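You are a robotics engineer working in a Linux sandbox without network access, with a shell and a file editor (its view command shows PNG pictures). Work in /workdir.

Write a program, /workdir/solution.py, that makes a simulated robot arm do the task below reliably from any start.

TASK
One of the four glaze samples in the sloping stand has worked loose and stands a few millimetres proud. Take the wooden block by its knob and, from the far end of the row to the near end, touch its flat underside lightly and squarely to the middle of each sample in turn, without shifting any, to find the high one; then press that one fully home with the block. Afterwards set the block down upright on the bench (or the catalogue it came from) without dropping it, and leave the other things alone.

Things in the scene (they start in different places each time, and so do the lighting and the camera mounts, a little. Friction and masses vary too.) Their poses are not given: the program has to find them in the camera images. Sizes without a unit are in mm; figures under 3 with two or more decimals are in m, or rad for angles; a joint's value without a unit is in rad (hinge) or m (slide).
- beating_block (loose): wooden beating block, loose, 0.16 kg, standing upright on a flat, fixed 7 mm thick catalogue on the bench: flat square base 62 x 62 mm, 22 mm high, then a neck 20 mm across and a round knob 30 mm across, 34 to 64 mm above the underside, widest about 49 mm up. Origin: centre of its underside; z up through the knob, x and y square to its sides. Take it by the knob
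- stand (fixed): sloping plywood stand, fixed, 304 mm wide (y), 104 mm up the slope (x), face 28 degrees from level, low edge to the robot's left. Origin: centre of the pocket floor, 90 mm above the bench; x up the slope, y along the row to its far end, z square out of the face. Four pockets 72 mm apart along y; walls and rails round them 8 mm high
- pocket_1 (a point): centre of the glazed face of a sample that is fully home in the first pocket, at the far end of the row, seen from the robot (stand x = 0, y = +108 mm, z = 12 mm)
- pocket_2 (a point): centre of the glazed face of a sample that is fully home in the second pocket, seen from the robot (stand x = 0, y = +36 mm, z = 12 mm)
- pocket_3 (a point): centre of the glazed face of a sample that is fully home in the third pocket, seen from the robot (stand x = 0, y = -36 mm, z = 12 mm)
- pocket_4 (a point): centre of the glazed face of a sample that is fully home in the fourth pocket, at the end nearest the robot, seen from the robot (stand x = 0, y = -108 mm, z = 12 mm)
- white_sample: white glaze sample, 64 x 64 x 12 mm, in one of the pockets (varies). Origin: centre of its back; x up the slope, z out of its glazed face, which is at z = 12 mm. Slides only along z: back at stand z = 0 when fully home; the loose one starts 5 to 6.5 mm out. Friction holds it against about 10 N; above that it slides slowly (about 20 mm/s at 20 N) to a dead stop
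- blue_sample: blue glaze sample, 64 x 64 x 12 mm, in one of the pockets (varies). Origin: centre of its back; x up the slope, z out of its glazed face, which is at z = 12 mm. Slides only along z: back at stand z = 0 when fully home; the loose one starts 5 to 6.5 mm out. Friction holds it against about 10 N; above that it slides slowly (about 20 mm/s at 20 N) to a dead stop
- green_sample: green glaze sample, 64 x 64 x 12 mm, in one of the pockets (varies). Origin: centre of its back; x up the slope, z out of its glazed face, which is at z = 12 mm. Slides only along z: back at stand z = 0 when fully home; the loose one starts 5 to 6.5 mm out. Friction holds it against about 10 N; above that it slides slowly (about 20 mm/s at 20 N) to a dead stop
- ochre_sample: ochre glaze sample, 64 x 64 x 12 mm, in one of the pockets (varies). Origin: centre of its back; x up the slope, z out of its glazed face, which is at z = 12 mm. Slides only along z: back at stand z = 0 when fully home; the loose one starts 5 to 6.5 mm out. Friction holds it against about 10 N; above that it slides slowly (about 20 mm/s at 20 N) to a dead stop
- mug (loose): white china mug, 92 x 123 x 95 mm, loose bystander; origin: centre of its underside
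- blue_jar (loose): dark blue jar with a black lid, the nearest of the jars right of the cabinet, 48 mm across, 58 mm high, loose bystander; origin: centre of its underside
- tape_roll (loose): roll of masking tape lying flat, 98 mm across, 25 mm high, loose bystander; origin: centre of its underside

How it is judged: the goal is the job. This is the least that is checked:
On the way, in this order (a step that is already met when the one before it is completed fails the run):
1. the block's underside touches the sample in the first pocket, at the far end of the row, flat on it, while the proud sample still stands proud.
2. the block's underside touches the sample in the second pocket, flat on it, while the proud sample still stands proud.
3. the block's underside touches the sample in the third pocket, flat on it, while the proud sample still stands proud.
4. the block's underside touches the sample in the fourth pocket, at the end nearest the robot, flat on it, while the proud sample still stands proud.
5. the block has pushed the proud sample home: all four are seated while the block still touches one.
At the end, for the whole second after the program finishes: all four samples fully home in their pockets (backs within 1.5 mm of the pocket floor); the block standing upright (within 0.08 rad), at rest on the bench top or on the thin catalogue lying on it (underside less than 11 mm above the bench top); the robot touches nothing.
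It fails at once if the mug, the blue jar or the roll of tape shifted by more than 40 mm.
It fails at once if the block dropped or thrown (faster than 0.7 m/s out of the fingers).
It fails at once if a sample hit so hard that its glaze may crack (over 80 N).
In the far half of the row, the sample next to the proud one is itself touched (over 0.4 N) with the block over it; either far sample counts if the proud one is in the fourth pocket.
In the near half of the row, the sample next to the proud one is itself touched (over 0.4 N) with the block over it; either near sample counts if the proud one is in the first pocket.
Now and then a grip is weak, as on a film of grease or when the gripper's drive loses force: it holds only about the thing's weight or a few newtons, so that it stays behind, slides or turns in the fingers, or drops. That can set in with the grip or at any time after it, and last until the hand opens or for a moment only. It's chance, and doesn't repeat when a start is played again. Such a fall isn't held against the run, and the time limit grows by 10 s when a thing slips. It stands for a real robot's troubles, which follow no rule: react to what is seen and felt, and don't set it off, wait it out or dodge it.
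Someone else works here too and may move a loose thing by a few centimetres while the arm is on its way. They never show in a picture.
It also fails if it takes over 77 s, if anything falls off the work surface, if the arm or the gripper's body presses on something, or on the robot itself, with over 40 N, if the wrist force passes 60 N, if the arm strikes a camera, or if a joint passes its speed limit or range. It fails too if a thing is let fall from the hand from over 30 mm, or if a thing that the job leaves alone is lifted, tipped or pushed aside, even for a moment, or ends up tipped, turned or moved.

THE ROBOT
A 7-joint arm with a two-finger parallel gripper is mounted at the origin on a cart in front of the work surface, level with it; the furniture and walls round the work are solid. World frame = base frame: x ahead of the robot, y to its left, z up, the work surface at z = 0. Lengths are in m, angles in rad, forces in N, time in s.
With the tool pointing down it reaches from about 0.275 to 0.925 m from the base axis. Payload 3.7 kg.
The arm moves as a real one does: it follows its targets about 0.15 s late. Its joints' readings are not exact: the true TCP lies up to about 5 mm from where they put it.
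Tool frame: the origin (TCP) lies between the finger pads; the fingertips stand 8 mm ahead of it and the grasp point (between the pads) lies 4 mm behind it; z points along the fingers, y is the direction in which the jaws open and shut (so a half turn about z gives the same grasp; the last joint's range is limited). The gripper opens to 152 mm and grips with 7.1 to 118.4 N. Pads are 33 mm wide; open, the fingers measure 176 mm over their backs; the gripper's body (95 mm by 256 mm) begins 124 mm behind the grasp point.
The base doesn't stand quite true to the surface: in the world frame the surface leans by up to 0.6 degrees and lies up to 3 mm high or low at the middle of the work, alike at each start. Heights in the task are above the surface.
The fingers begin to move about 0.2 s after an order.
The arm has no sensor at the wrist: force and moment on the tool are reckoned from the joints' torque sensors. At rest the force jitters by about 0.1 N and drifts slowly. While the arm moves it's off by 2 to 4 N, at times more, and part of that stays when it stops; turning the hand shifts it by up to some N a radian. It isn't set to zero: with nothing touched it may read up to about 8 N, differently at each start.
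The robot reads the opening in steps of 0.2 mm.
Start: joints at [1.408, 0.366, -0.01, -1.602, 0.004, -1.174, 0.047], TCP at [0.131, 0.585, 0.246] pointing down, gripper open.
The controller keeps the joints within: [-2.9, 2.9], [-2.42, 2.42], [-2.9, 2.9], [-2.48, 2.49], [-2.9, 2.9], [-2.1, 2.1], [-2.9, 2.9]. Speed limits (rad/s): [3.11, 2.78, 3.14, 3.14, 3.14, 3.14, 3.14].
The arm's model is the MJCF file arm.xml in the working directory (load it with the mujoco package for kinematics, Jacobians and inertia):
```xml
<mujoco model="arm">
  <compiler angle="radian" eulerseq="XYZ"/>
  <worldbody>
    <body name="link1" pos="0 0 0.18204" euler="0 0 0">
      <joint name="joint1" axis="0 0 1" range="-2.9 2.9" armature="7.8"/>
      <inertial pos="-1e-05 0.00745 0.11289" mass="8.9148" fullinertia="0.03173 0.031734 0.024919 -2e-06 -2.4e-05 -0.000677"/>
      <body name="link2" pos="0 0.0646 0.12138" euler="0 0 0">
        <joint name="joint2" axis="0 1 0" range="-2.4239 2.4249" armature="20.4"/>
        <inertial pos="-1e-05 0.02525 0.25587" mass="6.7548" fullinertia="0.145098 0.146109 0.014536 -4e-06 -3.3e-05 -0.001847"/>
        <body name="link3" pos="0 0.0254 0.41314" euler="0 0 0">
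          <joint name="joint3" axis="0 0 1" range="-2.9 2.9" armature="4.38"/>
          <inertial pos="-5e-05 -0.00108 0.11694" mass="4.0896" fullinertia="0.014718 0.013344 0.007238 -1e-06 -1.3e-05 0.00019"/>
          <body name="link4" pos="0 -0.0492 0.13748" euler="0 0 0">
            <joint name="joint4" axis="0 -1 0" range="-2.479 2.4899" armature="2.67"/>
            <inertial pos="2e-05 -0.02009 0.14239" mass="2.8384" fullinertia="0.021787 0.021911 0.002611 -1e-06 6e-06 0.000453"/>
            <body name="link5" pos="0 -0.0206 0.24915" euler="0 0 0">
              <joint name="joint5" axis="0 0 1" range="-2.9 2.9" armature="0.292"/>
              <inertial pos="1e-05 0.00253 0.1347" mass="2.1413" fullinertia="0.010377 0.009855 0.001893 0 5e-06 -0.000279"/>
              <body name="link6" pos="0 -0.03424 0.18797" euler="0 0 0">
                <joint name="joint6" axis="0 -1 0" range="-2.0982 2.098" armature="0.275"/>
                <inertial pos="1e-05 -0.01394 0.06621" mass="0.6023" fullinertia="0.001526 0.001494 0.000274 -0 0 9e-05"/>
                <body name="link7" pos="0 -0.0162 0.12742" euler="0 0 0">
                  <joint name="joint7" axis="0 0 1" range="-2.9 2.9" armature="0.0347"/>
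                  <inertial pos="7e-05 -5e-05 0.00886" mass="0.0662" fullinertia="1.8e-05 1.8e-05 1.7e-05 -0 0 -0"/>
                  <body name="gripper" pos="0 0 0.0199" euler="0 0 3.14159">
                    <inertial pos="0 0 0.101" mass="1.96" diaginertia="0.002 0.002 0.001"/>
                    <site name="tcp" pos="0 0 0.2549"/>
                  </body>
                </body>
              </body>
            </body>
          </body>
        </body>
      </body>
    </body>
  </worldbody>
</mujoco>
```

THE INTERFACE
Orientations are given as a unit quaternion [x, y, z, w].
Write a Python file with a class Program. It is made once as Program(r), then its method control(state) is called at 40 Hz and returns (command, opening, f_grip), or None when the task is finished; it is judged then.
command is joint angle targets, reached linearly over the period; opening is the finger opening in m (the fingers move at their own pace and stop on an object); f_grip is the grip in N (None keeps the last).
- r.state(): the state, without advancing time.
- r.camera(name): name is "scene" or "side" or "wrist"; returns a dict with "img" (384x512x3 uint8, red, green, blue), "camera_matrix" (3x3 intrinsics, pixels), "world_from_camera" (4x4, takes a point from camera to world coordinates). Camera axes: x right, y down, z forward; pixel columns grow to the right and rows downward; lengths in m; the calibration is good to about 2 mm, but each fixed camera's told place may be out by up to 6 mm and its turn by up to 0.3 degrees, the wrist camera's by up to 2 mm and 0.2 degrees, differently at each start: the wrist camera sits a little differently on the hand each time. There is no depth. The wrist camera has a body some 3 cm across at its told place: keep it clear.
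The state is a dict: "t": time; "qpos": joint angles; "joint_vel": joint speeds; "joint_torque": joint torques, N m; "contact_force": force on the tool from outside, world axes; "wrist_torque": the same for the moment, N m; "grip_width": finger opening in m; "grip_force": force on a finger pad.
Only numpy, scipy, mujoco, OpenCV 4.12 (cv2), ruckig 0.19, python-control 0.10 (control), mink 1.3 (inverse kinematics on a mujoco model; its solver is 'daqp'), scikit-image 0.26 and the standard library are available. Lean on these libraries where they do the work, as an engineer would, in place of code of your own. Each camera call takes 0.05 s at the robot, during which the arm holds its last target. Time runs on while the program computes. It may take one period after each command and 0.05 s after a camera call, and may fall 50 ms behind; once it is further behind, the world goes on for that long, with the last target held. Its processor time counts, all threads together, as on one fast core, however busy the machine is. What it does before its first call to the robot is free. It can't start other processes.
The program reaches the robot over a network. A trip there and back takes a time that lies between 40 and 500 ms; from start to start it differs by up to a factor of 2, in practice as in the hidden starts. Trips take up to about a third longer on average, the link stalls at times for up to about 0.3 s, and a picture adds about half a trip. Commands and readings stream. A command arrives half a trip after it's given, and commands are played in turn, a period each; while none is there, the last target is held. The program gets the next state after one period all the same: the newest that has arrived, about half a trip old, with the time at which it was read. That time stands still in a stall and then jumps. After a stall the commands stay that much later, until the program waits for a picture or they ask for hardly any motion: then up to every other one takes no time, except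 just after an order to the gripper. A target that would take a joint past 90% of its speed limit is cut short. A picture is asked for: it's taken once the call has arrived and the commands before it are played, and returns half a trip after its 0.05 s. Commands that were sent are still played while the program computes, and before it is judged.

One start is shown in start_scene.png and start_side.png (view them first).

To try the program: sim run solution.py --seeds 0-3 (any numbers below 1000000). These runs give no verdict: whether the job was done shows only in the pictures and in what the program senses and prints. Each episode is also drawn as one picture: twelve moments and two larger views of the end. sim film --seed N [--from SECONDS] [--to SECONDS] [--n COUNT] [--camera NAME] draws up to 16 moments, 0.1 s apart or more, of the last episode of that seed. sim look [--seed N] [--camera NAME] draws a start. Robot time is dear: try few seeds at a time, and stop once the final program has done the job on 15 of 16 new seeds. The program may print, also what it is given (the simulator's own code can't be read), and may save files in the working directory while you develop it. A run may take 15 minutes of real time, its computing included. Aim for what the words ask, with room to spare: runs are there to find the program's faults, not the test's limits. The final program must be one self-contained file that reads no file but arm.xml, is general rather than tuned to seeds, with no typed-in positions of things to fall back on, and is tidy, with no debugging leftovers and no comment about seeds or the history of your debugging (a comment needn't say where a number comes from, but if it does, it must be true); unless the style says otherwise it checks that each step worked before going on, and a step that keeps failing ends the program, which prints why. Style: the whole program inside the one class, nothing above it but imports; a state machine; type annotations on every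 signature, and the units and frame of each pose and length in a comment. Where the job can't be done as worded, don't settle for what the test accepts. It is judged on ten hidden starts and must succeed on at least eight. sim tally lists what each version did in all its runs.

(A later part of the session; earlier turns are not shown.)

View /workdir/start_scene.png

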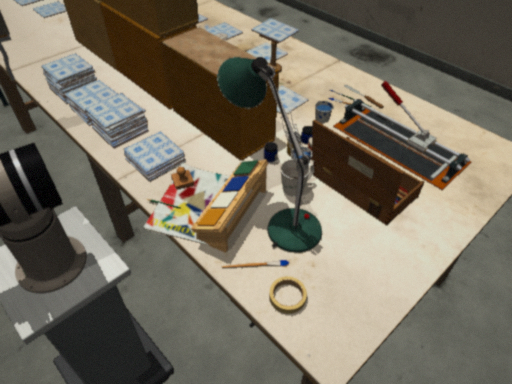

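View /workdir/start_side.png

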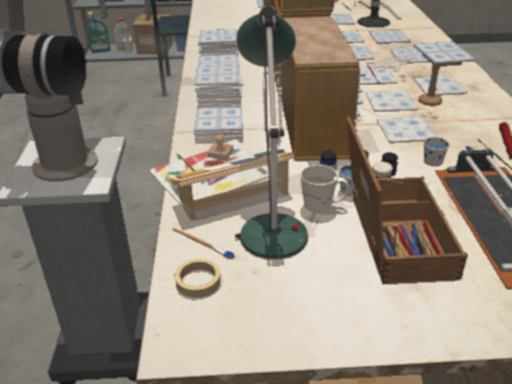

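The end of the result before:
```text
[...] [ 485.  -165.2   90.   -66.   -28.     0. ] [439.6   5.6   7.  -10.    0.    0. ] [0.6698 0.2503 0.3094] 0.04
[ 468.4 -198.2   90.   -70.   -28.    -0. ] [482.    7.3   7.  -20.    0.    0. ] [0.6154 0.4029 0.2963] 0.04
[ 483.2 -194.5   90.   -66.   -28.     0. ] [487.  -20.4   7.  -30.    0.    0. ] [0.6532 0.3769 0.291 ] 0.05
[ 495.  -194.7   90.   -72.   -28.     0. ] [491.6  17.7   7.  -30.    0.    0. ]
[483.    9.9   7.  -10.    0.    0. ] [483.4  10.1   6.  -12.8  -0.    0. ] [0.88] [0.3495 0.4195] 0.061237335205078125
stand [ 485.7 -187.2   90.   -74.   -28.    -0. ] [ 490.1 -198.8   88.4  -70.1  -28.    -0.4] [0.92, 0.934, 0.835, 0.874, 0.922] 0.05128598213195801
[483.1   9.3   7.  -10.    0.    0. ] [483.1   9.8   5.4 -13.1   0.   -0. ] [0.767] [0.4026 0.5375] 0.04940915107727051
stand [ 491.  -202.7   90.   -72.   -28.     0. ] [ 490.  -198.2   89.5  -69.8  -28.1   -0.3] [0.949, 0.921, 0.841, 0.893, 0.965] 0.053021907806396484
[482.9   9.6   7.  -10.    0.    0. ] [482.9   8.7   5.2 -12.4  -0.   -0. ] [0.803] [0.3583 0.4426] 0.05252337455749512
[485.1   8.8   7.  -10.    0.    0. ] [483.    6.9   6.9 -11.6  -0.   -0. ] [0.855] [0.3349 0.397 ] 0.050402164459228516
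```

```bash
cd /workdir; cat > dev/t2.py <<'E'
from tv import *
St=np.load('dev/stands.npy')
for i,c in enumerate(pickle.load(open('dev/looks.pkl','rb'))):
    r.c=c;v=p.picture('scene');S=p.stand=p.pose((*St[i,:2],.1006),'ZY',(St[i,2]-np.pi/2,-p.SLOPE))@p.pose((0,0,-.012));b=p.search_block(v)
    if i==0:b=p.pose((.468,.003,.007))
    if i==12:b=p.pose((*onz(c,120+87/2,125+100/2,.03)[:2],.007))
    mk=np.zeros_like(v['hidden']);p.paint(mk,p.block_outline(v,b)[0]);mk=cv2.erode(mk,np.ones((3,3)))
    rail=np.array([[(x,y,.008) for y in np.linspace(-.14,.14,30)] for x in (-.043,.043)])
    tan=proj(c,onz(c,188,193,0)).astype(int)
    print(i,np.percentile(v['chroma'][mk>0],[15,50,85],axis=0).T.ravel().round(2),np.median(p.sample(v['chroma'],p.project(v,p.placed(S,rail))),1).ravel().round(2),v['chroma'][tan[1],tan[0]].round(2),v['chroma'][290,340].round(2))
E
python dev/t2.py
```

```text
0 [0.2  0.27 0.31 0.16 0.32 0.38] [0.15 0.31 0.16 0.36] [0.08 0.24] [0.02 0.05]
1 [0.32 0.37 0.39 0.36 0.54 0.58] [0.12 0.33 0.16 0.48] [0.11 0.3 ] [0.03 0.1 ]
2 [0.3  0.35 0.37 0.32 0.49 0.54] [0.07 0.29 0.16 0.41] [0.13 0.33] [0.02 0.06]
3 [0.28 0.34 0.36 0.35 0.48 0.53] [0.06 0.23 0.19 0.41] [0.1  0.21] [0.01 0.05]
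4 [0.26 0.35 0.37 0.18 0.39 0.45] [0.13 0.32 0.18 0.44] [0.14 0.4 ] [0.   0.07]
5 [0.35 0.42 0.43 0.34 0.55 0.6 ] [0.16 0.29 0.23 0.45] [0.07 0.17] [-0.01  0.08]
6 [0.34 0.37 0.38 0.35 0.47 0.51] [0.18 0.27 0.22 0.35] [0.12 0.21] [0.01 0.06]
7 [0.25 0.32 0.38 0.13 0.37 0.45] [0.14 0.26 0.21 0.37] [0.09 0.22] [0.02 0.06]
8 [0.31 0.38 0.41 0.25 0.41 0.48] [0.2  0.34 0.23 0.42] [0.06 0.18] [0.03 0.08]
9 [0.22 0.36 0.38 0.2  0.49 0.54] [0.08 0.31 0.15 0.42] [0.08 0.19] [0.03 0.04]
10 [0.26 0.3  0.32 0.24 0.36 0.41] [0.15 0.28 0.19 0.37] [0.16 0.33] [0.04 0.07]
11 [0.3  0.36 0.39 0.37 0.5  0.55] [0.13 0.28 0.18 0.41] [0.11 0.27] [0.03 0.06]
12 [0.09 0.22 0.27 0.   0.14 0.26] [0.09 0.22 0.15 0.43] [0.09 0.23] [0.01 0.05]
13 [0.28 0.34 0.37 0.32 0.48 0.53] [0.12 0.24 0.23 0.36] [-0.07  0.24] [0.02 0.06]
14 [0.22 0.29 0.32 0.2  0.34 0.4 ] [0.06 0.2  0.16 0.34] [0.09 0.24] [0.02 0.06]
15 [0.36 0.39 0.41 0.3  0.52 0.57] [0.15 0.3  0.24 0.43] [0.11 0.23] [-0.01  0.06]
16 [0.36 0.39 0.43 0.38 0.51 0.56] [0.15 0.31 0.18 0.41] [0.1  0.18] [0.04 0.05]
17 [0.31 0.39 0.41 0.29 0.53 0.58] [0.06 0.1  0.2  0.44] [0.11 0.32] [0.06 0.08]
18 [0.25 0.34 0.36 0.21 0.42 0.47] [0.21 0.35 0.24 0.39] [0.12 0.25] [0.03 0.07]
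19 [0.29 0.36 0.38 0.34 0.51 0.57] [0.11 0.3  0.15 0.46] [0.1  0.29] [0.03 0.06]
20 [0.32 0.34 0.36 0.4  0.49 0.54] [0.1  0.26 0.17 0.44] [0.11 0.26] [0.02 0.06]
21 [0.33 0.35 0.37 0.37 0.5  0.54] [0.11 0.33 0.12 0.41] [0.08 0.25] [0.02 0.04]
22 [0.22 0.34 0.38 0.15 0.36 0.45] [0.13 0.32 0.17 0.38] [0.08 0.17] [0.02 0.05]
23 [0.27 0.32 0.35 0.26 0.41 0.47] [0.09 0.37 0.08 0.44] [0.12 0.28] [0.04 0.09]
```

```bash
cd /workdir; python - <<'E'
s=open('solution.py').read()
a=s.index("        best, stand = 0.15, None");b=s.index("    def block_outline")
s=s[:a]+'''        rows: dict = {}  # for each order of the colours: score, middle of the faces, heading
        for heading in np.radians(np.arange(-60, 61, 2)):
            along = np.array([np.cos(heading), np.sin(heading)]) * self.PITCH  # m, world
            row = self.sample(glazes, blues[:, None] + np.outer(np.arange(-3, 4), along / 0.004))
            for order in itertools.permutations(range(4)):
                scores = row[:, 3 + np.array(order) - order[0], range(4)].prod(axis=1)
                if order not in rows or scores.max() > rows[order][0]:
                    column, line = blues[scores.argmax()]
                    middle = points[line, column] + np.r_[along, 0.0] * (1.5 - order[0])
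                    rows[order] = (scores.max(), middle, heading)

        # The bench looks white and the cabinet ochre, so plywood must flank every patch too.
        plywood = ramp(yellow, 0.1, 0.25) * ramp(yellow, 0.9, 0.7) * ramp(red, 0.36, 0.28)
        rails = np.array([[(x, y + dy, 0.008) for x in (-0.046, -0.04, 0.04, 0.046)
                           for dy in (-0.024, -0.008, 0.008, 0.024)]
                          for y in self.POCKET_Y])  # m, stand frame
        best, stand = 0.04, None
        for score, middle, heading in rows.values():
            faces = self.pose(middle, "ZY", (heading - np.pi / 2, -self.SLOPE))
            pose = faces @ self.pose((0, 0, -self.FACE_Z))
            flanks = self.sample(plywood, self.project(view, self.placed(pose, rails)))
            score *= flanks.mean(axis=1).min()
            if score > best:
                best, stand = score, pose
        return stand

'''+s[b:]
s=s.replace('''        wood = (self.ramp(red, 0.22, 0.3) * self.ramp(red, 0.85, 0.7)
                * self.ramp(yellow - 0.5 * red, 0.0, 0.1) * self.ramp(yellow - 2 * red, 0.15, 0.0))
''','''        hue = yellow / np.maximum(red, 0.01)  # low for red print, high for plywood and ochre
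        wood = (self.ramp(red, 0.12, 0.24) * self.ramp(red, 0.85, 0.7)
                * self.ramp(hue, 0.3, 0.6) * self.ramp(hue, 2.1, 1.65))
''')
open('solution.py','w').write(s)
E
python dev/tv.py; python -c "
import cv2,numpy as np
cv2.imwrite('/tmp/a.png',np.hstack([cv2.imread(f'/tmp/h{w}.png') for w in (.152,.07,.03)]))"
```

View /tmp/a.png

```text
[ 470.8 -197.3   90.   -64.   -28.     0. ] [465.9  -0.8   7.   40.    0.    0. ] [0.7144 0.2858 0.3785] 0.05
[ 491.  -194.7   90.   -72.   -28.     0. ] [489.2  15.9   7.  -20.    0.    0. ] [0.7798 0.2468 0.8012] 0.05
[ 473.4 -155.8   90.   -66.   -28.     0. ] [444.9  32.    7.   10.    0.    0. ] [0.7484 0.1373 0.7765] 0.04
[ 468.5 -160.    90.   -72.   -28.     0. ] [486.1  11.3   7.   10.    0.    0. ] [0.7421 0.2886 0.1227] 0.05
[ 479.2 -150.5   90.   -66.   -28.     0. ] [456.7   6.    7.   40.    0.    0. ] [0.7399 0.3633 0.313 ] 0.04
[ 488.2 -175.5   90.   -74.   -28.    -0. ] [486.   -4.8   7.   10.    0.    0. ] [0.7537 0.5238 0.4785] 0.05
[ 470.9 -185.9   90.   -62.   -28.     0. ] [462.9  -8.4   7.  -20.    0.    0. ] [0.8028 0.457  0.3509] 0.04
[ 491.8 -161.    90.   -70.   -28.    -0. ] [423.5   9.5   7.   30.    0.    0. ] [0.7157 0.3554 0.3656] 0.04
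[ 495.3 -187.7   90.   -62.   -28.     0. ] [423.5  -6.6   7.  -10.    0.    0. ] [0.7749 0.4285 0.3923] 0.04
[ 471.6 -169.1   90.   -66.   -28.     0. ] [484.4  31.5   7.  -10.    0.    0. ] [0.7251 0.3358 0.7506] 0.04
[ 470.2 -156.8   90.   -68.   -28.     0. ] [457.9  -4.9   7.  -10.    0.    0. ] [0.7497 0.3172 0.2984] 0.04
[ 479.8 -169.    90.   -70.   -28.    -0. ] [447.6  13.7   7.   20.    0.    0. ] [0.751  0.1466 0.2954] 0.05
[ 492.1 -193.6   90.   -70.   -28.    -0. ] [426.4  33.4   7.    0.    0.    0. ] [0.4837 0.4347 0.2512] 0.04
[ 490.9 -159.3   90.   -74.   -28.    -0. ] [474.   31.4   7.  -10.    0.    0. ] [0.7519 0.5205 0.4989] 0.04
[ 474.8 -165.3   90.   -64.   -28.     0. ] [466.9 -20.5   7.   20.    0.    0. ] [0.7154 0.2668 0.2266] 0.04
[ 491.6 -181.1   90.   -66.   -28.     0. ] [478.   23.4   7.    0.    0.    0. ] [0.7726 0.4849 0.3714] 0.05
[ 475.6 -197.1   90.   -66.   -28.     0. ] [433.7   3.1   7.    0.    0.    0. ] [0.7837 0.1461 0.7549] 0.04
[ 391.8 -197.    90.   -70.   -28.    -0. ] [489.2  23.7   7.  -20.    0.    0. ] [0.8018 0.155  0.8129] 0.04
[ 483.6 -186.9   90.   -60.   -28.     0. ] [486.8  -6.8   7.   10.    0.    0. ] [0.7505 0.5272 0.4659] 0.05
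[ 492.4 -186.2   90.   -70.   -28.    -0. ] [478.    7.3   7.   10.    0.    0. ] [0.7567 0.2554 0.2814] 0.04
[ 476.4 -194.2   90.   -70.   -28.    -0. ] [470.3  10.6   7.  -20.    0.    0. ] [0.7978 0.8155 0.3049] 0.05
[ 485.  -165.2   90.   -66.   -28.     0. ] [442.5   9.2   7.   10.    0.    0. ] [0.7387 0.2509 0.2815] 0.04
[ 468.4 -198.2   90.   -70.   -28.    -0. ] [485.1  11.    7.    0.    0.    0. ] [0.7293 0.4154 0.3082] 0.04
[ 483.2 -194.5   90.   -66.   -28.     0. ] [490.  -16.9   7.  -20.    0.    0. ] [0.7679 0.2175 0.1503] 0.04
[ 495.  -194.7   90.   -72.   -28.     0. ] [490.3  13.1   7.  -20.    0.    0. ]
[483.    9.9   7.  -10.    0.    0. ] [483.4  10.1   6.  -12.8  -0.    0. ] [0.88] [0.3495 0.4195] 0.04586672782897949
stand [ 485.7 -187.2   90.   -74.   -28.    -0. ] [ 490.1 -198.8   88.4  -70.1  -28.    -0.4] [0.92, 0.934, 0.835, 0.874, 0.922] 0.048531293869018555
[483.1   9.3   7.  -10.    0.    0. ] [483.1   9.8   5.4 -13.1   0.   -0. ] [0.767] [0.4026 0.5375] 0.07176589965820312
stand [ 491.  -202.7   90.   -72.   -28.     0. ] [ 490.  -198.2   89.5  -69.8  -28.1   -0.3] [0.949, 0.921, 0.841, 0.893, 0.965] 0.06234264373779297
[482.9   9.6   7.  -10.    0.    0. ] [482.9   8.7   5.2 -12.4  -0.   -0. ] [0.803] [0.3583 0.4426] 0.05573534965515137
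[486.2   8.6   7.  -10.    0.    0. ] [483.    6.9   6.9 -11.7  -0.   -0. ] [0.869] [0.334  0.3958] 0.05783581733703613
```

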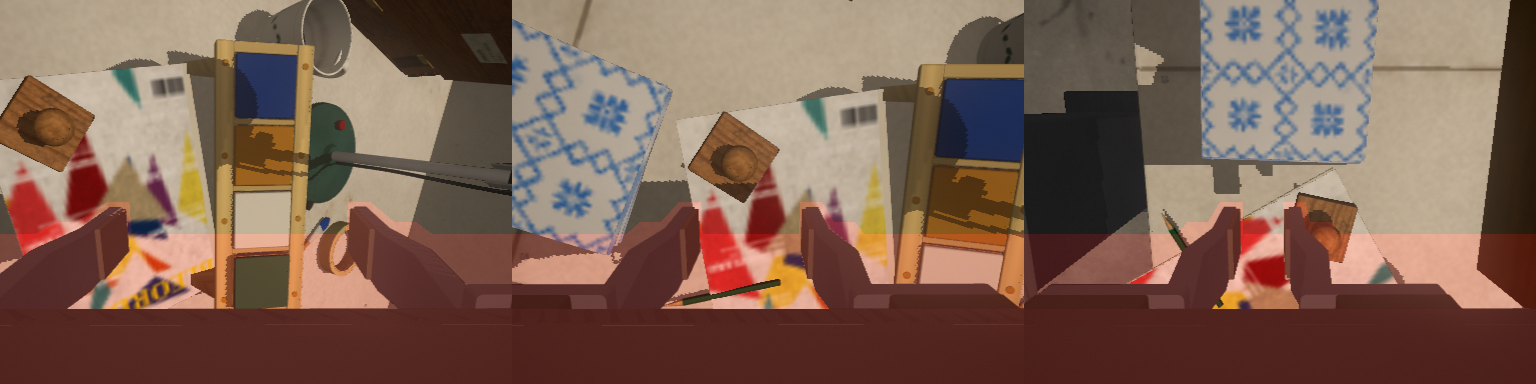

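```bash
cd /workdir; python - <<'E'
s=open('solution.py').read()
a=s.index("        # The bench looks white");b=s.index("    def block_outline")
s=s[:a]+'''        # The bench looks white and the cabinet ochre, so the plywood top rail must be there too.
        plywood = ramp(yellow, 0.12, 0.28) * ramp(yellow, 0.75, 0.6) * ramp(red, 0.36, 0.28)
        spots = (-0.02, -0.007, 0.007, 0.02)  # m; `patches` and `rails` are in the stand frame
        patches = np.array([[(dx, y + dy, self.FACE_Z) for dx in spots for dy in spots]
                            for y in self.POCKET_Y[::-1]])
        rails = patches * (0.2, 1.0, 0.0) + (0.044, 0.0, 0.008)
        best, stand = 0.03, None
        for order, (_, middle, heading) in rows.items():
            faces = self.pose(middle, "ZY", (heading - np.pi / 2, -self.SLOPE))
            pose = faces @ self.pose((0, 0, -self.FACE_Z))
            glazed = self.sample(glazes, self.project(view, self.placed(pose, patches)))
            railed = self.sample(plywood, self.project(view, self.placed(pose, rails)))
            score = glazed.mean(axis=1)[order, range(4)].prod() * railed.mean(axis=1).min()
            if score > best:
                best, stand = score, pose
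        return stand

'''+s[b:]
s=s.replace("0.08), 0.35, 0.2)","0.08), 0.25, 0.12)")
s=s.replace('''        points, glazes = self.plan(view, glazes, height)
        glazes = np.sqrt(np.maximum(cv2.blur(glazes, (13, 13)), 0.0))
        blues = np.argwhere(glazes[..., 0] > max(0.3, 0.7 * glazes[..., 0].max()))[:5000, ::-1]''','''        points, seen = self.plan(view, glazes, height)
        seen = cv2.blur(seen, (13, 13))
        blues = np.argwhere(seen[..., 0] > max(0.1, 0.4 * seen[..., 0].max()))[:5000, ::-1]''').replace("self.sample(glazes, blues","self.sample(seen, blues")
s=s.replace("ramp(yellow, 0.4, 0.85)","ramp(yellow, 0.4, 0.75)")
a=s.index("            half = now[");b=s.index("        return view\n")
s=s[:a]+'''            for side, box in itertools.product((-1, 1), self.HAND_BOXES):
                corners = np.array(list(itertools.product(*box))) + (0, now["grip_width"] / 2, 0)
                corners = self.placed(view["tool"], corners * (1, side, 1))
                self.paint(view["hidden"], self.project(view, corners))
'''+s[b:]
s=s.replace('''    GRIP = 80.0  # N
''','''    GRIP = 80.0  # N
    # What each half of the hand hides from the wrist camera: fingertip, finger root, carriage,
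    # body. Ranges of x, y and z in m, tool frame, with y counted from the face of the pad.
    HAND_BOXES = (((-0.018, 0.018), (-0.001, 0.014), (-0.050, 0.009)),
                  ((-0.018, 0.018), (0.004, 0.026), (-0.130, -0.035)),
                  ((-0.050, 0.028), (0.010, 0.090), (-0.140, -0.125)),
                  ((-0.050, 0.020), (-0.090, 0.120), (-0.140, -0.125)))
''')
open('solution.py','w').write(s)
E
cat > dev/t3.py <<'E'
from tv import *
src=open('solution.py').read().replace("            if score > best:\n                best, stand","            LOG.append(score)\n            if score > best:\n                best, stand");G={'LOG':[]};exec(src,G);p=G['Program'](r)
St=np.load('dev/stands.npy')
for i,c in enumerate(pickle.load(open('dev/looks.pkl','rb'))):
    r.c=c;G['LOG'].clear();S=p.search_stand(p.picture('scene'));print(i,(S[:2,3]-St[i,:2]).round(3),np.sort(G['LOG'])[-2:])
E
python dev/t3.py; python dev/tv.py | tail -7
cat > dev/fake.py <<'E'
# kinematic dry run of the real state machine: clearances, joint limits, timing
import sys,os;sys.path[:0]=['/workdir','/workdir/dev'];os.chdir('/workdir')
from r3 import *
from solution import Program
import time,io,contextlib
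class R:
    def state(s): return dict(t=0,qpos=q0)
def run(sx,sy,sa,bx,by,ba,proud,verbose=False):
    S=Program.pose((sx,sy,.1006),'ZY',(np.radians(sa-90),-Program.SLOPE))@Program.pose((0,0,-.012));B=Program.pose((bx,by,.007),'z',np.radians(ba))
    class P(Program):
        def picture(s,n): return {}
        def search_stand(s,v): return S
        def search_block(s,*a): return B
        def fit_stand(s,v,a): return a
        def fit_resting_block(s,v,a): return a
        def fit_held_block(s,v,a,tilting): return a
    p=P(R());Q=[q0]*8;w=.15;h=np.array([.012]*4);h[proud]+=.006;out=[];last=None
    for i in range(4000):
        q=Q[-8];T=fk(q);w=np.clip(p.opening,max(.03,w-.005),w+.005);F=np.zeros(3)
        if p.holding:
            b=T@p.hold;l=(np.linalg.inv(S)@b)[:3,3]
            if abs(l[0])<.02:
                k=np.argmin(abs(np.array(p.POCKET_Y)-l[1]));f=max(0,h[k]-l[2])*8000;F=f*S[:3,2];h[k]=max(.012,h[k]-max(0,f-10)*.002*.025)
            F[2]+=max(0,.007-b[2,3])*8000
        with contextlib.redirect_stdout(io.StringIO()): c=p.control(dict(t=(i+1)*.025,qpos=q,grip_width=w,grip_force=80,contact_force=F))
        if c is None: break
        if verbose and p.state!=last: print(p.state,i*.025,c[0]);last=p.state
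        Q.append(c[0])
        if i%2==0: fk(q);out.append((dist(T,lamp),dist(T,cab),T[2,3],dd.xpos[4,2],-dd.xpos[4,0],p.state))
    Q=np.array(Q);o=np.array([a[:5] for a in out]);M=(lim-abs(Q)).min(0)
    print((sx,sy,sa,bx,by,ba,proud),p.failure,'T=%.1f'%(i*.025),(o.min(0)*1e3).round(),out[o[:,0].argmin()][5],out[o[:,1].argmin()][5],'lim j%d %.2f'%(M.argmin()+1,M.min()),'v %.2f'%(abs(np.diff(Q,axis=0)).max()*40),'q6 %.2f'%Q[:,5].max(),dict(p.tries))
if __name__=='__main__':
  run(.49,-.19,20,.483,.01,-13,1,True)
  Bs=[(.40,0,50),(.52,-.04,-35),(.52,.04,50),(.40,.03,-35),(.52,-.04,50),(.39,-.03,40),(.45,0,0),(.5,.04,-35)]
  for i,s in enumerate(itertools.product((.458,.498),(-.145,-.198),(15,31))): run(*s,*Bs[i],i%4)
E
python dev/fake.py
```

```text
0 [ 0.002 -0.005] [0.0113 0.9574]
1 [ 0.002 -0.009] [0.0473 0.9984]
2 [ 0.003 -0.002] [0.3036 0.9989]
3 [ 0.002 -0.005] [0.0161 0.9986]
4 [ 0.002 -0.005] [0.0051 0.9943]
5 [ 0.002 -0.005] [0.0578 0.9028]
6 [ 0.003 -0.002] [0.3231 0.9077]
7 [ 0.002 -0.004] [0.2309 0.8687]
8 [ 0.003 -0.005] [0.015  0.9862]
9 [ 0.002 -0.001] [0.0286 0.9979]
10 [ 0.01  -0.001] [0.006  0.4866]
11 [ 0.002 -0.005] [0.2235 0.9481]
12 [ 0.002 -0.005] [0.0059 0.8538]
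13 [ 0.002 -0.005] [0.3801 0.9955]
14 [ 0.002 -0.005] [0.0414 0.8832]
15 [ 0.002 -0.005] [0.0006 0.9778]
16 [ 0.002 -0.005] [0.0254 0.9994]
17 [-0.072 -0.033] [0.3015 0.3432]
18 [ 0.003 -0.005] [0.0085 0.9245]
19 [ 0.002 -0.005] [0.0266 0.9863]
20 [ 0.002 -0.005] [0.0343 0.9927]
21 [ 0.006 -0.005] [0.0062 0.9955]
22 [ 0.002 -0.009] [0.0268 0.9271]
23 [ 0.002 -0.005] [0.005  0.9895]
[ 483.2 -194.5   90.   -66.   -28.     0. ] [490.  -16.9   7.  -20.    0.    0. ] [0.7679 0.2175 0.1503] 0.05
[ 495.  -194.7   90.   -72.   -28.     0. ] [490.3  13.1   7.  -20.    0.    0. ]
[483.    9.9   7.  -10.    0.    0. ] [483.4  10.1   6.  -12.8  -0.    0. ] [0.88] [0.3495 0.4195] 0.053815364837646484
[483.1   9.3   7.  -10.    0.    0. ] [483.1   9.8   5.4 -13.1   0.   -0. ] [0.767] [0.4026 0.5375] 0.04617786407470703
stand [ 491.  -202.7   90.   -72.   -28.     0. ] [ 490.1 -198.3   89.4  -69.8  -28.1   -0.2] [0.863, 0.875, 0.794, 0.752, 0.964] 0.05407214164733887
[482.9   9.6   7.  -10.    0.    0. ] [482.9   8.7   5.2 -12.4  -0.   -0. ] [0.803] [0.3583 0.4426] 0.048531293869018555
[486.2   8.6   7.  -10.    0.    0. ] [482.6   7.    6.9 -12.   -0.   -0. ] [0.86] [0.3335 0.3958] 0.04741168022155762
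survey 0.0 [ 1.408  0.366 -0.01  -1.602  0.004 -1.174  0.047]
view_stand 0.025 [ 1.408  0.366 -0.01  -1.602  0.004 -1.174  0.047]
find_block 2.225 [ 1.214   1.15   -1.5697 -2.0266  0.7942 -0.7901 -0.9329]
grasp 3.9000000000000004 [ 1.1332  1.15   -1.5232 -1.9581  1.1272 -0.9958  0.173 ]
carry 6.3500000000000005 [ 1.1107  1.15   -1.3561 -2.0137  1.1976 -0.8321  0.1582]
touch 8.275 [ 1.2093  1.15   -1.3589 -2.1528  1.3898 -0.3897 -0.633 ]
press 28.525000000000002 [ 1.0642  1.15   -1.2859 -2.1468  0.4838 -0.565   1.6306]
set_down 34.7 [ 1.0074  1.15   -1.4922 -2.1975  1.7049 -0.5513 -1.1458]
withdraw 39.150000000000006 [ 1.1012  1.15   -1.3144 -2.0241  1.2172 -0.7927  0.151 ]
(0.49, -0.19, 20, 0.483, 0.01, -13, 1) None T=40.2 [  37.   57.   51.  556. -208.] find_block touch lim j4 0.25 v 2.16 q6 -0.27 {}
(0.458, -0.145, 15, 0.4, 0, 50, 0) None T=41.7 [  80.   70.   51.  563. -303.] touch press lim j4 0.12 v 2.16 q6 -0.35 {}
(0.458, -0.145, 31, 0.52, -0.04, -35, 1) None T=41.5 [  72.   22.   51.  556. -226.] grasp carry lim j4 0.09 v 2.16 q6 -0.26 {}
(0.458, -0.198, 15, 0.52, 0.04, 50, 2) None T=40.0 [  48.   70.   51.  558. -262.] find_block touch lim j4 0.25 v 2.16 q6 -0.32 {}
(0.458, -0.198, 31, 0.4, 0.03, -35, 3) None T=39.5 [  66.  135.   51.  560. -262.] touch touch lim j4 0.10 v 2.16 q6 -0.29 {}
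(0.498, -0.145, 15, 0.52, -0.04, 50, 0) None T=41.6 [  13.   30.   51.  563. -345.] find_block press lim j4 0.36 v 2.16 q6 -0.36 {}
(0.498, -0.145, 31, 0.39, -0.03, 40, 1) None T=39.7 [  66.   93.   51.  556. -312.] touch touch lim j4 0.10 v 2.16 q6 -0.26 {}
(0.498, -0.198, 15, 0.45, 0, 0, 2) None T=39.4 [  23.   30.   51.  559. -228.] find_block touch lim j4 0.32 v 2.16 q6 -0.33 {}
(0.498, -0.198, 31, 0.5, 0.04, -35, 3) None T=39.5 [  38.   42.   51.  558. -262.] find_block carry lim j4 0.18 v 2.16 q6 -0.29 {}
```

```bash
cd /workdir; cat > dev/t4.py <<'E'
from tv import *
src=open('solution.py').read().replace("            if score > best:\n                best, stand","            if score>.1:print(order,middle,heading,glazed.mean(axis=1)[order, range(4)],railed.mean(axis=1),self.sample(view['chroma'], self.project(view, self.placed(pose, rails))).mean(1).ravel())\n            if score > best:\n                best, stand");G={'LOG':[]};exec(src,G);p=G['Program'](r)
for i in (17,13,6):
  r.c=pickle.load(open('dev/looks.pkl','rb'))[i];p.search_stand(p.picture('scene'))
E
python dev/t4.py
```

```text
(0, 2, 1, 3) [ 0.4641 -0.1635  0.1006] 0.3839724354387525 [1.     1.     1.     0.8463] [1.     0.994  0.9987 0.3562] [0.2035 0.4501 0.2152 0.477  0.2498 0.4127 0.0885 0.166 ]
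(1, 3, 2, 0) [ 0.3898 -0.1917  0.1006] 0.3490658503988659 [1.     0.8325 1.     0.4948] [0.8332 0.9999 0.9693 0.9991] [0.1832 0.3741 0.2067 0.4593 0.2181 0.4901 0.2385 0.4385]
(2, 0, 1, 3) [ 0.4894 -0.1539  0.1006] 0.2792526803190927 [1.     0.9959 1.     1.    ] [1.     1.     0.9996 0.9996] [0.2277 0.3691 0.2339 0.374  0.2273 0.3593 0.239  0.3572]
(3, 1, 2, 0) [ 0.4184 -0.1705  0.1006] 0.20943951023931956 [0.989  1.     1.     0.4154] [0.9254 0.9998 1.     1.    ] [0.1779 0.391  0.2304 0.3513 0.2337 0.3877 0.2313 0.37  ]
(2, 0, 1, 3) [ 0.4688 -0.178   0.1006] 0.5235987755982988 [1. 1. 1. 1.] [1.     1.     0.9077 0.939 ] [0.216  0.3592 0.2169 0.3796 0.225  0.3147 0.2155 0.3203]
(3, 1, 2, 0) [ 0.3959 -0.2085  0.1006] 0.3839724354387525 [0.9956 0.7395 0.9697 0.6015] [0.9694 0.9119 0.7524 0.9996] [ 0.2205  0.316  -0.2703  0.2639  0.2706  0.5211  0.2185  0.3277]
```

```bash
cd /workdir; python - <<'E'
s=open('solution.py').read()
s=s.replace("score = glazed.mean(axis=1)[order, range(4)].prod() * railed.mean(axis=1).min()","score = glazed.mean(axis=1)[order, range(4)].prod() * railed.mean() ** 2")
s=s.replace("self.move(self.raised(self.grasp_pose(self.block), 0.085))","self.move(self.backed(self.grasp_pose(self.block), 0.08))")
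s=s.replace("self.move(self.raised(self.grasp_pose(self.block), 0.042))","self.move(self.backed(self.grasp_pose(self.block), 0.04))")
s=s.replace("self.move(self.raised(self.commanded(), 0.085))","self.move(self.backed(self.commanded(), 0.08))")
s=s.replace('''    def tool(self)''','''    def backed(self, hand: np.ndarray, distance: float) -> np.ndarray:
        """A tool pose drawn back along its own z by `distance` (m)."""
        return hand @ self.pose((0, 0, -distance))

    def tool(self)''')
s=s.replace("min(speed / length, 1.3 / angle), min(0.7 / length, 3 / angle)","min(speed / length, 1.0 / angle), min(0.6 / length, 2 / angle)").replace("speed: float = 0.3","speed: float = 0.2")
open('solution.py','w').write(s)
s=open('dev/fake.py').read()
s=s.replace("        Q.append(c[0])\n","        if abs(c[0]-Q[-1]).max()>.05: print('fast',p.state,len(p.heights),abs(c[0]-Q[-1]).argmax()+1,end=';')\n        Q.append(c[0])\n")
open('dev/fake.py','w').write(s)
E
python dev/t3.py; python dev/fake.py | tail -9
```

```text
0 [ 0.002 -0.005] [0.0204 0.9668]
1 [ 0.002 -0.009] [0.0738 0.9984]
2 [ 0.003 -0.002] [0.3527 0.9995]
3 [ 0.002 -0.005] [0.0152 0.9986]
4 [ 0.002 -0.005] [0.0156 0.9943]
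5 [ 0.002 -0.005] [0.3848 0.9409]
6 [ 0.003 -0.002] [0.3543 0.9248]
7 [ 0.002 -0.004] [0.2705 0.8746]
8 [ 0.003 -0.005] [0.0173 0.9924]
9 [ 0.002 -0.001] [0.0516 0.9987]
10 [ 0.01  -0.001] [0.0072 0.4968]
11 [ 0.002 -0.005] [0.5167 0.9704]
12 [ 0.002 -0.005] [0.3253 0.8544]
13 [ 0.002 -0.005] [0.3956 0.9955]
14 [ 0.002 -0.005] [0.0505 0.8832]
15 [ 0.002 -0.005] [0.2449 0.9782]
16 [ 0.002 -0.005] [0.1722 0.9996]
17 [ 0.002 -0.005] [0.372  0.5932]
18 [ 0.003 -0.005] [0.0593 0.9387]
19 [ 0.002 -0.005] [0.1191 0.9923]
20 [ 0.002 -0.005] [0.4455 0.9948]
21 [ 0.006 -0.005] [0.0224 0.996 ]
22 [ 0.002 -0.009] [0.0564 0.9271]
23 [ 0.002 -0.005] [0.2452 0.9895]
(0.49, -0.19, 20, 0.483, 0.01, -13, 1) None T=42.2 [  37.   57.   51.  562. -208.] find_block touch lim j4 0.25 v 2.16 q6 -0.28 {}
fast carry 0 7;fast carry 0 7;fast carry 0 7;fast carry 0 7;fast carry 0 7;fast carry 0 7;fast carry 0 7;fast carry 0 7;fast carry 0 7;fast carry 0 7;fast carry 0 7;fast carry 0 7;fast carry 0 7;fast carry 0 7;fast carry 0 7;fast carry 0 7;fast carry 0 7;fast touch 2 7;fast touch 2 7;fast touch 2 7;fast touch 2 7;fast touch 2 7;fast touch 2 7;fast touch 2 7;fast touch 2 7;fast touch 2 7;fast touch 2 7;fast touch 2 7;fast touch 2 7;fast touch 2 7;fast touch 2 7;fast touch 2 7;fast touch 2 7;fast touch 2 7;fast touch 2 7;fast touch 2 7;fast touch 2 7;fast touch 2 7;fast touch 2 7;fast touch 2 7;fast touch 2 7;fast touch 2 7;fast touch 2 7;fast touch 2 7;fast touch 2 7;fast press 4 7;fast press 4 7;fast press 4 7;fast press 4 7;fast press 4 7;fast press 4 7;fast press 4 7;fast press 4 7;fast press 4 7;fast press 4 7;fast press 4 7;fast press 4 7;fast press 4 7;fast press 4 7;fast set_down 4 7;fast set_down 4 7;fast set_down 4 7;fast set_down 4 7;fast set_down 4 7;fast set_down 4 7;fast set_down 4 7;fast set_down 4 7;fast set_down 4 7;fast set_down 4 7;fast set_down 4 7;fast set_down 4 7;fast set_down 4 7;fast set_down 4 7;fast set_down 4 7;fast set_down 4 7;fast set_down 4 7;fast set_down 4 7;fast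 set_down 4 7;fast set_down 4 7;(0.458, -0.145, 15, 0.4, 0, 50, 0) None T=43.6 [  80.   70.   51.  567. -303.] set_down press lim j4 0.12 v 2.16 q6 -0.35 {}
fast carry 0 7;fast carry 0 7;fast carry 0 7;fast touch 2 7;fast touch 2 7;fast touch 2 7;fast touch 2 7;fast touch 2 7;fast touch 2 7;fast touch 2 7;fast touch 2 7;fast touch 2 7;fast touch 2 7;fast touch 2 7;fast touch 2 7;fast touch 2 7;fast touch 2 7;fast touch 2 7;fast touch 2 7;fast touch 2 7;fast touch 2 7;fast touch 2 7;fast touch 2 7;fast touch 2 7;fast touch 2 7;fast touch 2 7;fast touch 2 7;fast touch 2 7;fast touch 2 7;fast touch 2 7;fast touch 2 7;fast touch 2 7;fast touch 2 7;fast touch 2 7;fast touch 2 7;fast touch 2 7;fast touch 2 7;fast touch 2 7;fast touch 2 7;fast touch 2 7;fast touch 2 7;fast touch 2 7;fast touch 2 7;fast touch 2 7;fast touch 2 7;fast touch 2 7;fast touch 2 7;fast touch 2 7;fast touch 2 7;fast press 4 7;fast press 4 7;fast press 4 7;fast press 4 7;fast press 4 7;fast press 4 7;fast press 4 7;fast press 4 7;fast press 4 7;fast press 4 7;fast press 4 7;fast press 4 7;fast press 4 7;fast press 4 7;fast press 4 7;fast press 4 7;fast press 4 7;fast press 4 7;fast press 4 7;fast press 4 7;fast press 4 7;fast press 4 7;fast press 4 7;fast press 4 7;fast press 4 7;fast press 4 7;fast press 4 7;fast press 4 7;fast press 4 7;fast press 4 7;fast press 4 7;fast press 4 7;fast press 4 7;fast press 4 7;fast press 4 7;fast press 4 7;fast press 4 7;fast press 4 7;fast press 4 7;fast set_down 4 7;fast set_down 4 7;fast set_down 4 7;fast set_down 4 7;fast set_down 4 7;fast set_down 4 7;fast set_down 4 7;fast set_down 4 7;fast set_down 4 7;(0.458, -0.145, 31, 0.52, -0.04, -35, 1) None T=43.8 [  72.   22.   51.  562. -226.] set_down set_down lim j4 0.09 v 2.16 q6 -0.26 {}
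fast touch 2 7;fast touch 2 7;fast touch 2 7;fast touch 2 7;fast touch 2 7;fast touch 2 7;fast touch 2 7;fast touch 2 7;fast touch 2 7;fast touch 2 7;fast touch 2 7;fast touch 2 7;fast touch 2 7;fast touch 2 7;fast touch 2 7;fast touch 2 7;fast touch 2 7;fast touch 2 7;fast touch 2 7;fast touch 2 7;fast touch 2 7;fast touch 2 7;fast touch 2 7;fast touch 2 7;fast touch 2 7;fast touch 2 7;fast touch 2 7;fast touch 2 7;fast touch 2 7;fast touch 2 7;fast touch 2 7;fast touch 2 7;fast touch 2 7;fast touch 2 7;fast touch 2 7;fast touch 2 7;fast touch 2 7;fast touch 2 7;fast set_down 4 7;fast set_down 4 7;fast set_down 4 7;fast set_down 4 7;fast set_down 4 7;fast set_down 4 7;fast set_down 4 7;fast set_down 4 7;fast set_down 4 7;fast set_down 4 7;fast set_down 4 7;fast set_down 4 7;fast set_down 4 7;fast set_down 4 7;fast set_down 4 7;fast set_down 4 7;fast set_down 4 7;fast set_down 4 7;fast set_down 4 7;fast set_down 4 7;fast set_down 4 7;fast set_down 4 7;fast set_down 4 7;fast set_down 4 7;fast set_down 4 7;fast set_down 4 7;fast set_down 4 7;fast set_down 4 7;(0.458, -0.198, 15, 0.52, 0.04, 50, 2) None T=41.9 [  49.   70.   51.  564. -262.] carry touch lim j4 0.25 v 2.16 q6 -0.32 {}
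fast carry 0 7;fast carry 0 7;fast carry 0 7;fast carry 0 7;fast carry 0 7;fast carry 0 7;fast carry 0 7;fast carry 0 7;fast carry 0 7;fast carry 0 7;fast carry 0 7;fast carry 0 7;fast carry 0 7;fast carry 0 7;fast carry 0 7;fast carry 0 7;fast carry 0 7;fast carry 0 7;fast carry 0 7;fast carry 0 7;fast carry 0 7;fast carry 0 7;fast carry 0 7;fast carry 0 7;fast touch 2 7;fast touch 2 7;fast touch 2 7;fast touch 2 7;fast touch 2 7;fast touch 2 7;fast touch 2 7;fast touch 2 7;fast touch 2 7;fast touch 2 7;fast touch 2 7;fast touch 2 7;fast touch 2 7;fast touch 2 7;fast touch 2 7;fast touch 2 7;fast touch 2 7;fast touch 2 7;fast touch 2 7;fast touch 2 7;fast touch 2 7;fast touch 2 7;fast touch 2 7;fast touch 2 7;fast touch 2 7;fast touch 2 7;fast touch 2 7;fast touch 2 7;fast touch 2 7;fast touch 2 7;fast touch 2 7;fast touch 2 7;fast touch 2 7;fast touch 2 7;fast touch 2 7;fast touch 2 7;fast touch 2 7;fast touch 2 7;fast touch 2 7;fast touch 2 7;fast touch 2 7;fast touch 2 7;(0.458, -0.198, 31, 0.4, 0.03, -35, 3) None T=41.2 [  66.  135.   51.  564. -262.] touch touch lim j4 0.10 v 2.16 q6 -0.29 {}
fast carry 0 7;fast carry 0 7;fast carry 0 7;fast carry 0 7;fast carry 0 7;fast carry 0 7;fast carry 0 7;fast carry 0 7;fast carry 0 7;fast carry 0 7;fast carry 0 7;fast carry 0 7;fast carry 0 7;fast carry 0 7;fast carry 0 7;fast carry 0 7;fast carry 0 7;fast touch 2 7;fast touch 2 7;fast touch 2 7;fast touch 2 7;fast touch 2 7;fast touch 2 7;fast touch 2 7;fast touch 2 7;fast touch 2 7;fast touch 2 7;fast touch 2 7;fast touch 2 7;fast touch 2 7;fast touch 2 7;fast touch 2 7;fast touch 2 7;fast touch 2 7;fast touch 2 7;fast touch 2 7;fast touch 2 7;fast touch 2 7;fast touch 2 7;fast touch 2 7;fast touch 2 7;fast touch 2 7;fast touch 2 7;fast press 4 7;fast press 4 7;fast press 4 7;fast press 4 7;fast press 4 7;fast press 4 7;fast press 4 7;fast press 4 7;fast press 4 7;fast press 4 7;fast set_down 4 7;fast set_down 4 7;fast set_down 4 7;fast set_down 4 7;fast set_down 4 7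;fast set_down 4 7;fast set_down 4 7;fast set_down 4 7;fast set_down 4 7;fast set_down 4 7;fast set_down 4 7;fast set_down 4 7;fast set_down 4 7;fast set_down 4 7;fast set_down 4 7;fast set_down 4 7;fast set_down 4 7;fast set_down 4 7;(0.498, -0.145, 15, 0.52, -0.04, 50, 0) None T=43.6 [  20.   30.   51.  568. -345.] set_down press lim j4 0.36 v 2.16 q6 -0.36 {}
fast touch 2 7;fast touch 2 7;fast touch 2 7;fast touch 2 7;fast touch 2 7;fast touch 2 7;fast touch 2 7;fast touch 2 7;fast touch 2 7;fast touch 2 7;fast touch 2 7;fast touch 2 7;fast touch 2 7;fast touch 2 7;fast touch 2 7;fast touch 2 7;fast touch 2 7;fast touch 2 7;fast touch 2 7;fast touch 2 7;fast touch 2 7;fast touch 2 7;fast touch 2 7;fast touch 2 7;fast touch 2 7;fast touch 2 7;fast touch 2 7;fast touch 2 7;fast touch 2 7;fast touch 2 7;fast touch 2 7;fast touch 2 7;fast touch 2 7;fast touch 2 7;fast touch 2 7;fast touch 2 7;fast touch 2 7;fast touch 2 7;fast touch 2 7;fast touch 2 7;fast touch 2 7;fast touch 2 7;fast touch 2 7;fast touch 2 7;fast touch 2 7;fast press 4 7;fast press 4 7;fast press 4 7;fast press 4 7;fast press 4 7;fast press 4 7;fast press 4 7;fast press 4 7;fast press 4 7;fast press 4 7;fast press 4 7;fast press 4 7;fast press 4 7;fast press 4 7;fast press 4 7;fast press 4 7;fast press 4 7;fast press 4 7;fast press 4 7;fast press 4 7;fast press 4 7;fast press 4 7;fast press 4 7;fast press 4 7;fast press 4 7;fast press 4 7;fast press 4 7;fast press 4 7;fast press 4 7;fast press 4 7;fast press 4 7;fast press 4 7;fast press 4 7;fast press 4 7;fast press 4 7;fast press 4 7;fast press 4 7;fast press 4 7;(0.498, -0.145, 31, 0.39, -0.03, 40, 1) None T=41.4 [  66.   93.   51.  562. -312.] touch touch lim j4 0.10 v 2.16 q6 -0.26 {}
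fast touch 2 7;fast touch 2 7;fast touch 2 7;fast touch 2 7;fast touch 2 7;fast touch 2 7;fast touch 2 7;fast touch 2 7;fast touch 2 7;fast touch 2 7;fast touch 2 7;fast touch 2 7;fast touch 2 7;fast touch 2 7;fast touch 2 7;fast touch 2 7;fast touch 2 7;fast touch 2 7;fast touch 2 7;fast touch 2 7;fast touch 2 7;fast touch 2 7;fast touch 2 7;fast touch 2 7;fast touch 2 7;fast touch 2 7;fast touch 2 7;fast touch 2 7;fast touch 2 7;fast touch 2 7;fast touch 2 7;fast touch 2 7;fast touch 2 7;fast touch 2 7;fast touch 2 7;fast touch 2 7;(0.498, -0.198, 15, 0.45, 0, 0, 2) None T=41.1 [  23.   30.   51.  564. -228.] find_block touch lim j4 0.32 v 2.16 q6 -0.32 {}
fast carry 0 7;fast carry 0 7;fast carry 0 7;fast carry 0 7;fast carry 0 7;fast carry 0 7;fast carry 0 7;fast carry 0 7;fast carry 0 7;fast carry 0 7;fast carry 0 7;fast carry 0 7;fast carry 0 7;fast carry 0 7;fast carry 0 7;fast carry 0 7;fast carry 0 7;fast carry 0 7;fast carry 0 7;fast carry 0 7;fast carry 0 7;fast carry 0 7;fast carry 0 7;fast touch 2 7;fast touch 2 7;fast touch 2 7;fast touch 2 7;fast touch 2 7;fast touch 2 7;fast touch 2 7;fast touch 2 7;fast touch 2 7;fast touch 2 7;fast touch 2 7;fast touch 2 7;fast touch 2 7;fast touch 2 7;fast touch 2 7;fast touch 2 7;fast touch 2 7;fast touch 2 7;fast touch 2 7;fast touch 2 7;fast touch 2 7;fast touch 2 7;fast touch 2 7;fast touch 2 7;fast touch 2 7;fast touch 2 7;fast touch 2 7;fast touch 2 7;fast touch 2 7;fast touch 2 7;fast touch 2 7;fast touch 2 7;fast touch 2 7;fast touch 2 7;fast touch 2 7;fast touch 2 7;fast touch 2 7;fast touch 2 7;fast touch 2 7;fast touch 2 7;fast touch 2 7;fast touch 2 7;fast touch 2 7;(0.498, -0.198, 31, 0.5, 0.04, -35, 3) None T=41.4 [  38.   42.   51.  563. -262.] find_block carry lim j4 0.18 v 2.16 q6 -0.29 {}
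```

```bash
cd /workdir; python - <<'E'
s=open('solution.py').read()
if 'def follow' not in s:
  a=s.index("    def solve(");b=s.index("    def wait(")
  s=s[:a]+'''    def solve(self, joints: mink.Configuration, goal: np.ndarray, rounds: int = 2) -> None:
        """Step `joints` towards a tool pose, keeping the elbow out."""
        self.tool_task.set_target(mink.SE3.from_matrix(goal))
        for _ in range(rounds):
            step = mink.solve_ik(joints, [self.tool_task, self.elbow_task], 1.0, "daqp",
                                 damping=1e-7, limits=self.limits)
            joints.integrate_inplace(step, 0.3 / max(np.abs(step).max(), 0.3))

    def follow(self, path: np.ndarray, least: float, guard: float) -> Generator[None, None, bool]:
        """Run along joint positions (rad), taking at least `least` (s) from one to the next.

        Stops, and returns False, if the force on the tool changes by more than `guard` (N).
        """
        spans = np.max(np.abs(np.diff(path, axis=0)) / self.JOINT_SPEED, axis=1)
        marks = np.r_[0.0, np.cumsum(np.maximum(spans, least))]  # s at full speed
        curve, force = CubicSpline(marks, path), self.reading["contact_force"]
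        wish, timing = ruckig.InputParameter(1), ruckig.Trajectory(1)
        wish.current_position, wish.target_position = [0.0], [marks[-1]]
        wish.max_velocity, wish.max_acceleration, wish.max_jerk = [1.0], [3.0], [25.0]
        ruckig.Ruckig(1).calculate(wish, timing)
        for time in np.arange(0.0, timing.duration, self.PERIOD) + self.PERIOD:
            if np.linalg.norm(self.reading["contact_force"] - force) > guard:
                self.target.update(self.reading["qpos"])
                return False
            self.target.update(curve(timing.at_time(time)[0][0]))
            yield
        return True

    def swing_to(self, goal: np.ndarray) -> Generator[None, None, bool]:
        """Go to a tool pose in joint space, arriving with the elbow out to the left."""
        end = mink.Configuration(self.model, self.ELBOW_OUT)
        self.solve(end, goal, rounds=15)
        least = 0.2 + self.apart(self.commanded(), goal)[0] / 0.45
        return (yield from self.follow(np.array([self.target.q, end.q]), least, np.inf))

    def move(self, goal: np.ndarray, speed: float = 0.2,
             guard: float = np.inf) -> Generator[None, None, bool]:
        """Go straight to a tool pose at up to `speed` (m/s); `guard` as in `follow`."""
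        start, path = self.commanded(), [self.target.q]
        step, (length, angle) = self.step_between(start, goal), self.apart(start, goal)
        count = 2 + int(max(length / 0.03, angle / 0.1))
        joints = mink.Configuration(self.model, self.target.q)
        for share in np.arange(1, count + 1) / count:
            self.solve(joints, self.nudged(start, share * step), rounds=3)
            path.append(joints.q)
        return (yield from self.follow(np.array(path), max(length / speed / count, 1e-4), guard))

'''+s[b:]
  s=s.replace("from scipy.optimize","from scipy.interpolate import CubicSpline\nfrom scipy.optimize")
  s=s.replace("    PERIOD = 0.025  # s\n","    PERIOD = 0.025  # s\n    JOINT_SPEED = np.array([1.0, 1.0, 1.2, 1.2, 1.8, 1.8, 2.2])  # rad/s\n")
open('solution.py','w').write(s)
s=open('dev/fake.py').read()
s=''.join(l for l in s.splitlines(True) if "'fast'" not in l)
open('dev/fake.py','w').write(s)
E
python dev/fake.py | tail -9
cat > dev/logger.py <<'E'


import pickle, time as _t
Base = Program
class Program(Base):
    def __init__(s, r):
        super().__init__(r); s.L=[]; s.V=[]; s.last=None; s.id='%d'%(_t.time()*1000%1e8); s.tr=[]; s.hv=[]
    def picture(s, n):
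        v=super().picture(n); st=s.robot.state()
        s.V.append(dict(img=v['img'],camera_matrix=v['camera_matrix'],world_from_camera=v['world_from_camera'],name=n,st=st,state=s.state,fits=[],stand=s.stand,hold=s.hold,held_view=s.held_view,wood=s.wood,holding=s.holding,block=s.block))
        return v
    def fit_block(s, view, start, spread):
        o=super().fit_block(view,start,spread); s.V[-1]['fits'].append(o)
        return o
    def control(s, st):
        try: c=super().control(st)
        except Exception:
            import traceback; print(traceback.format_exc()); c=None
        s.L.append((st,s.target.q,s.state,s.hold))
        if s.state!=s.last: s.tr.append('%s@%.1f'%(s.state,st['t'])); s.last=s.state
        if c is None or len(s.L)==2700:
            print(s.id,*s.tr)
            pickle.dump(dict(L=s.L,V=s.V,stand=s.stand),open('/workdir/dev/logs/%s.pkl'%s.id,'wb'))
        return c
E
mkdir -p dev/logs; cat > dev/go.sh <<'E'
cd /workdir; cat solution.py dev/logger.py $2 > dev/logged.py; sim run dev/logged.py --seeds $1
E
```

```text
(0.49, -0.19, 20, 0.483, 0.01, -13, 1) None T=41.9 [  37.   57.   51.  570. -208.] find_block touch lim j4 0.25 v 2.21 q6 -0.28 {}
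(0.458, -0.145, 15, 0.4, 0, 50, 0) None T=44.1 [  80.   70.   51.  570. -303.] press press lim j4 0.12 v 2.21 q6 -0.35 {}
(0.458, -0.145, 31, 0.52, -0.04, -35, 1) None T=42.6 [  72.   22.   51.  571. -226.] set_down carry lim j4 0.09 v 2.22 q6 -0.27 {}
(0.458, -0.198, 15, 0.52, 0.04, 50, 2) None T=42.1 [  49.   70.   51.  570. -262.] carry touch lim j4 0.25 v 2.20 q6 -0.31 {}
(0.458, -0.198, 31, 0.4, 0.03, -35, 3) None T=41.4 [  66.  135.   51.  571. -262.] touch touch lim j4 0.10 v 2.21 q6 -0.27 {}
(0.498, -0.145, 15, 0.52, -0.04, 50, 0) None T=44.0 [  20.   30.   51.  570. -345.] set_down press lim j4 0.36 v 2.24 q6 -0.35 {}
(0.498, -0.145, 31, 0.39, -0.03, 40, 1) None T=41.9 [  66.   93.   51.  571. -312.] touch touch lim j4 0.10 v 2.20 q6 -0.27 {}
(0.498, -0.198, 15, 0.45, 0, 0, 2) None T=41.4 [  23.   30.   51.  569. -228.] find_block touch lim j4 0.32 v 2.20 q6 -0.31 {}
(0.498, -0.198, 31, 0.5, 0.04, -35, 3) None T=41.6 [  38.   42.   51.  571. -262.] find_block set_down lim j4 0.18 v 2.20 q6 -0.27 {}
```

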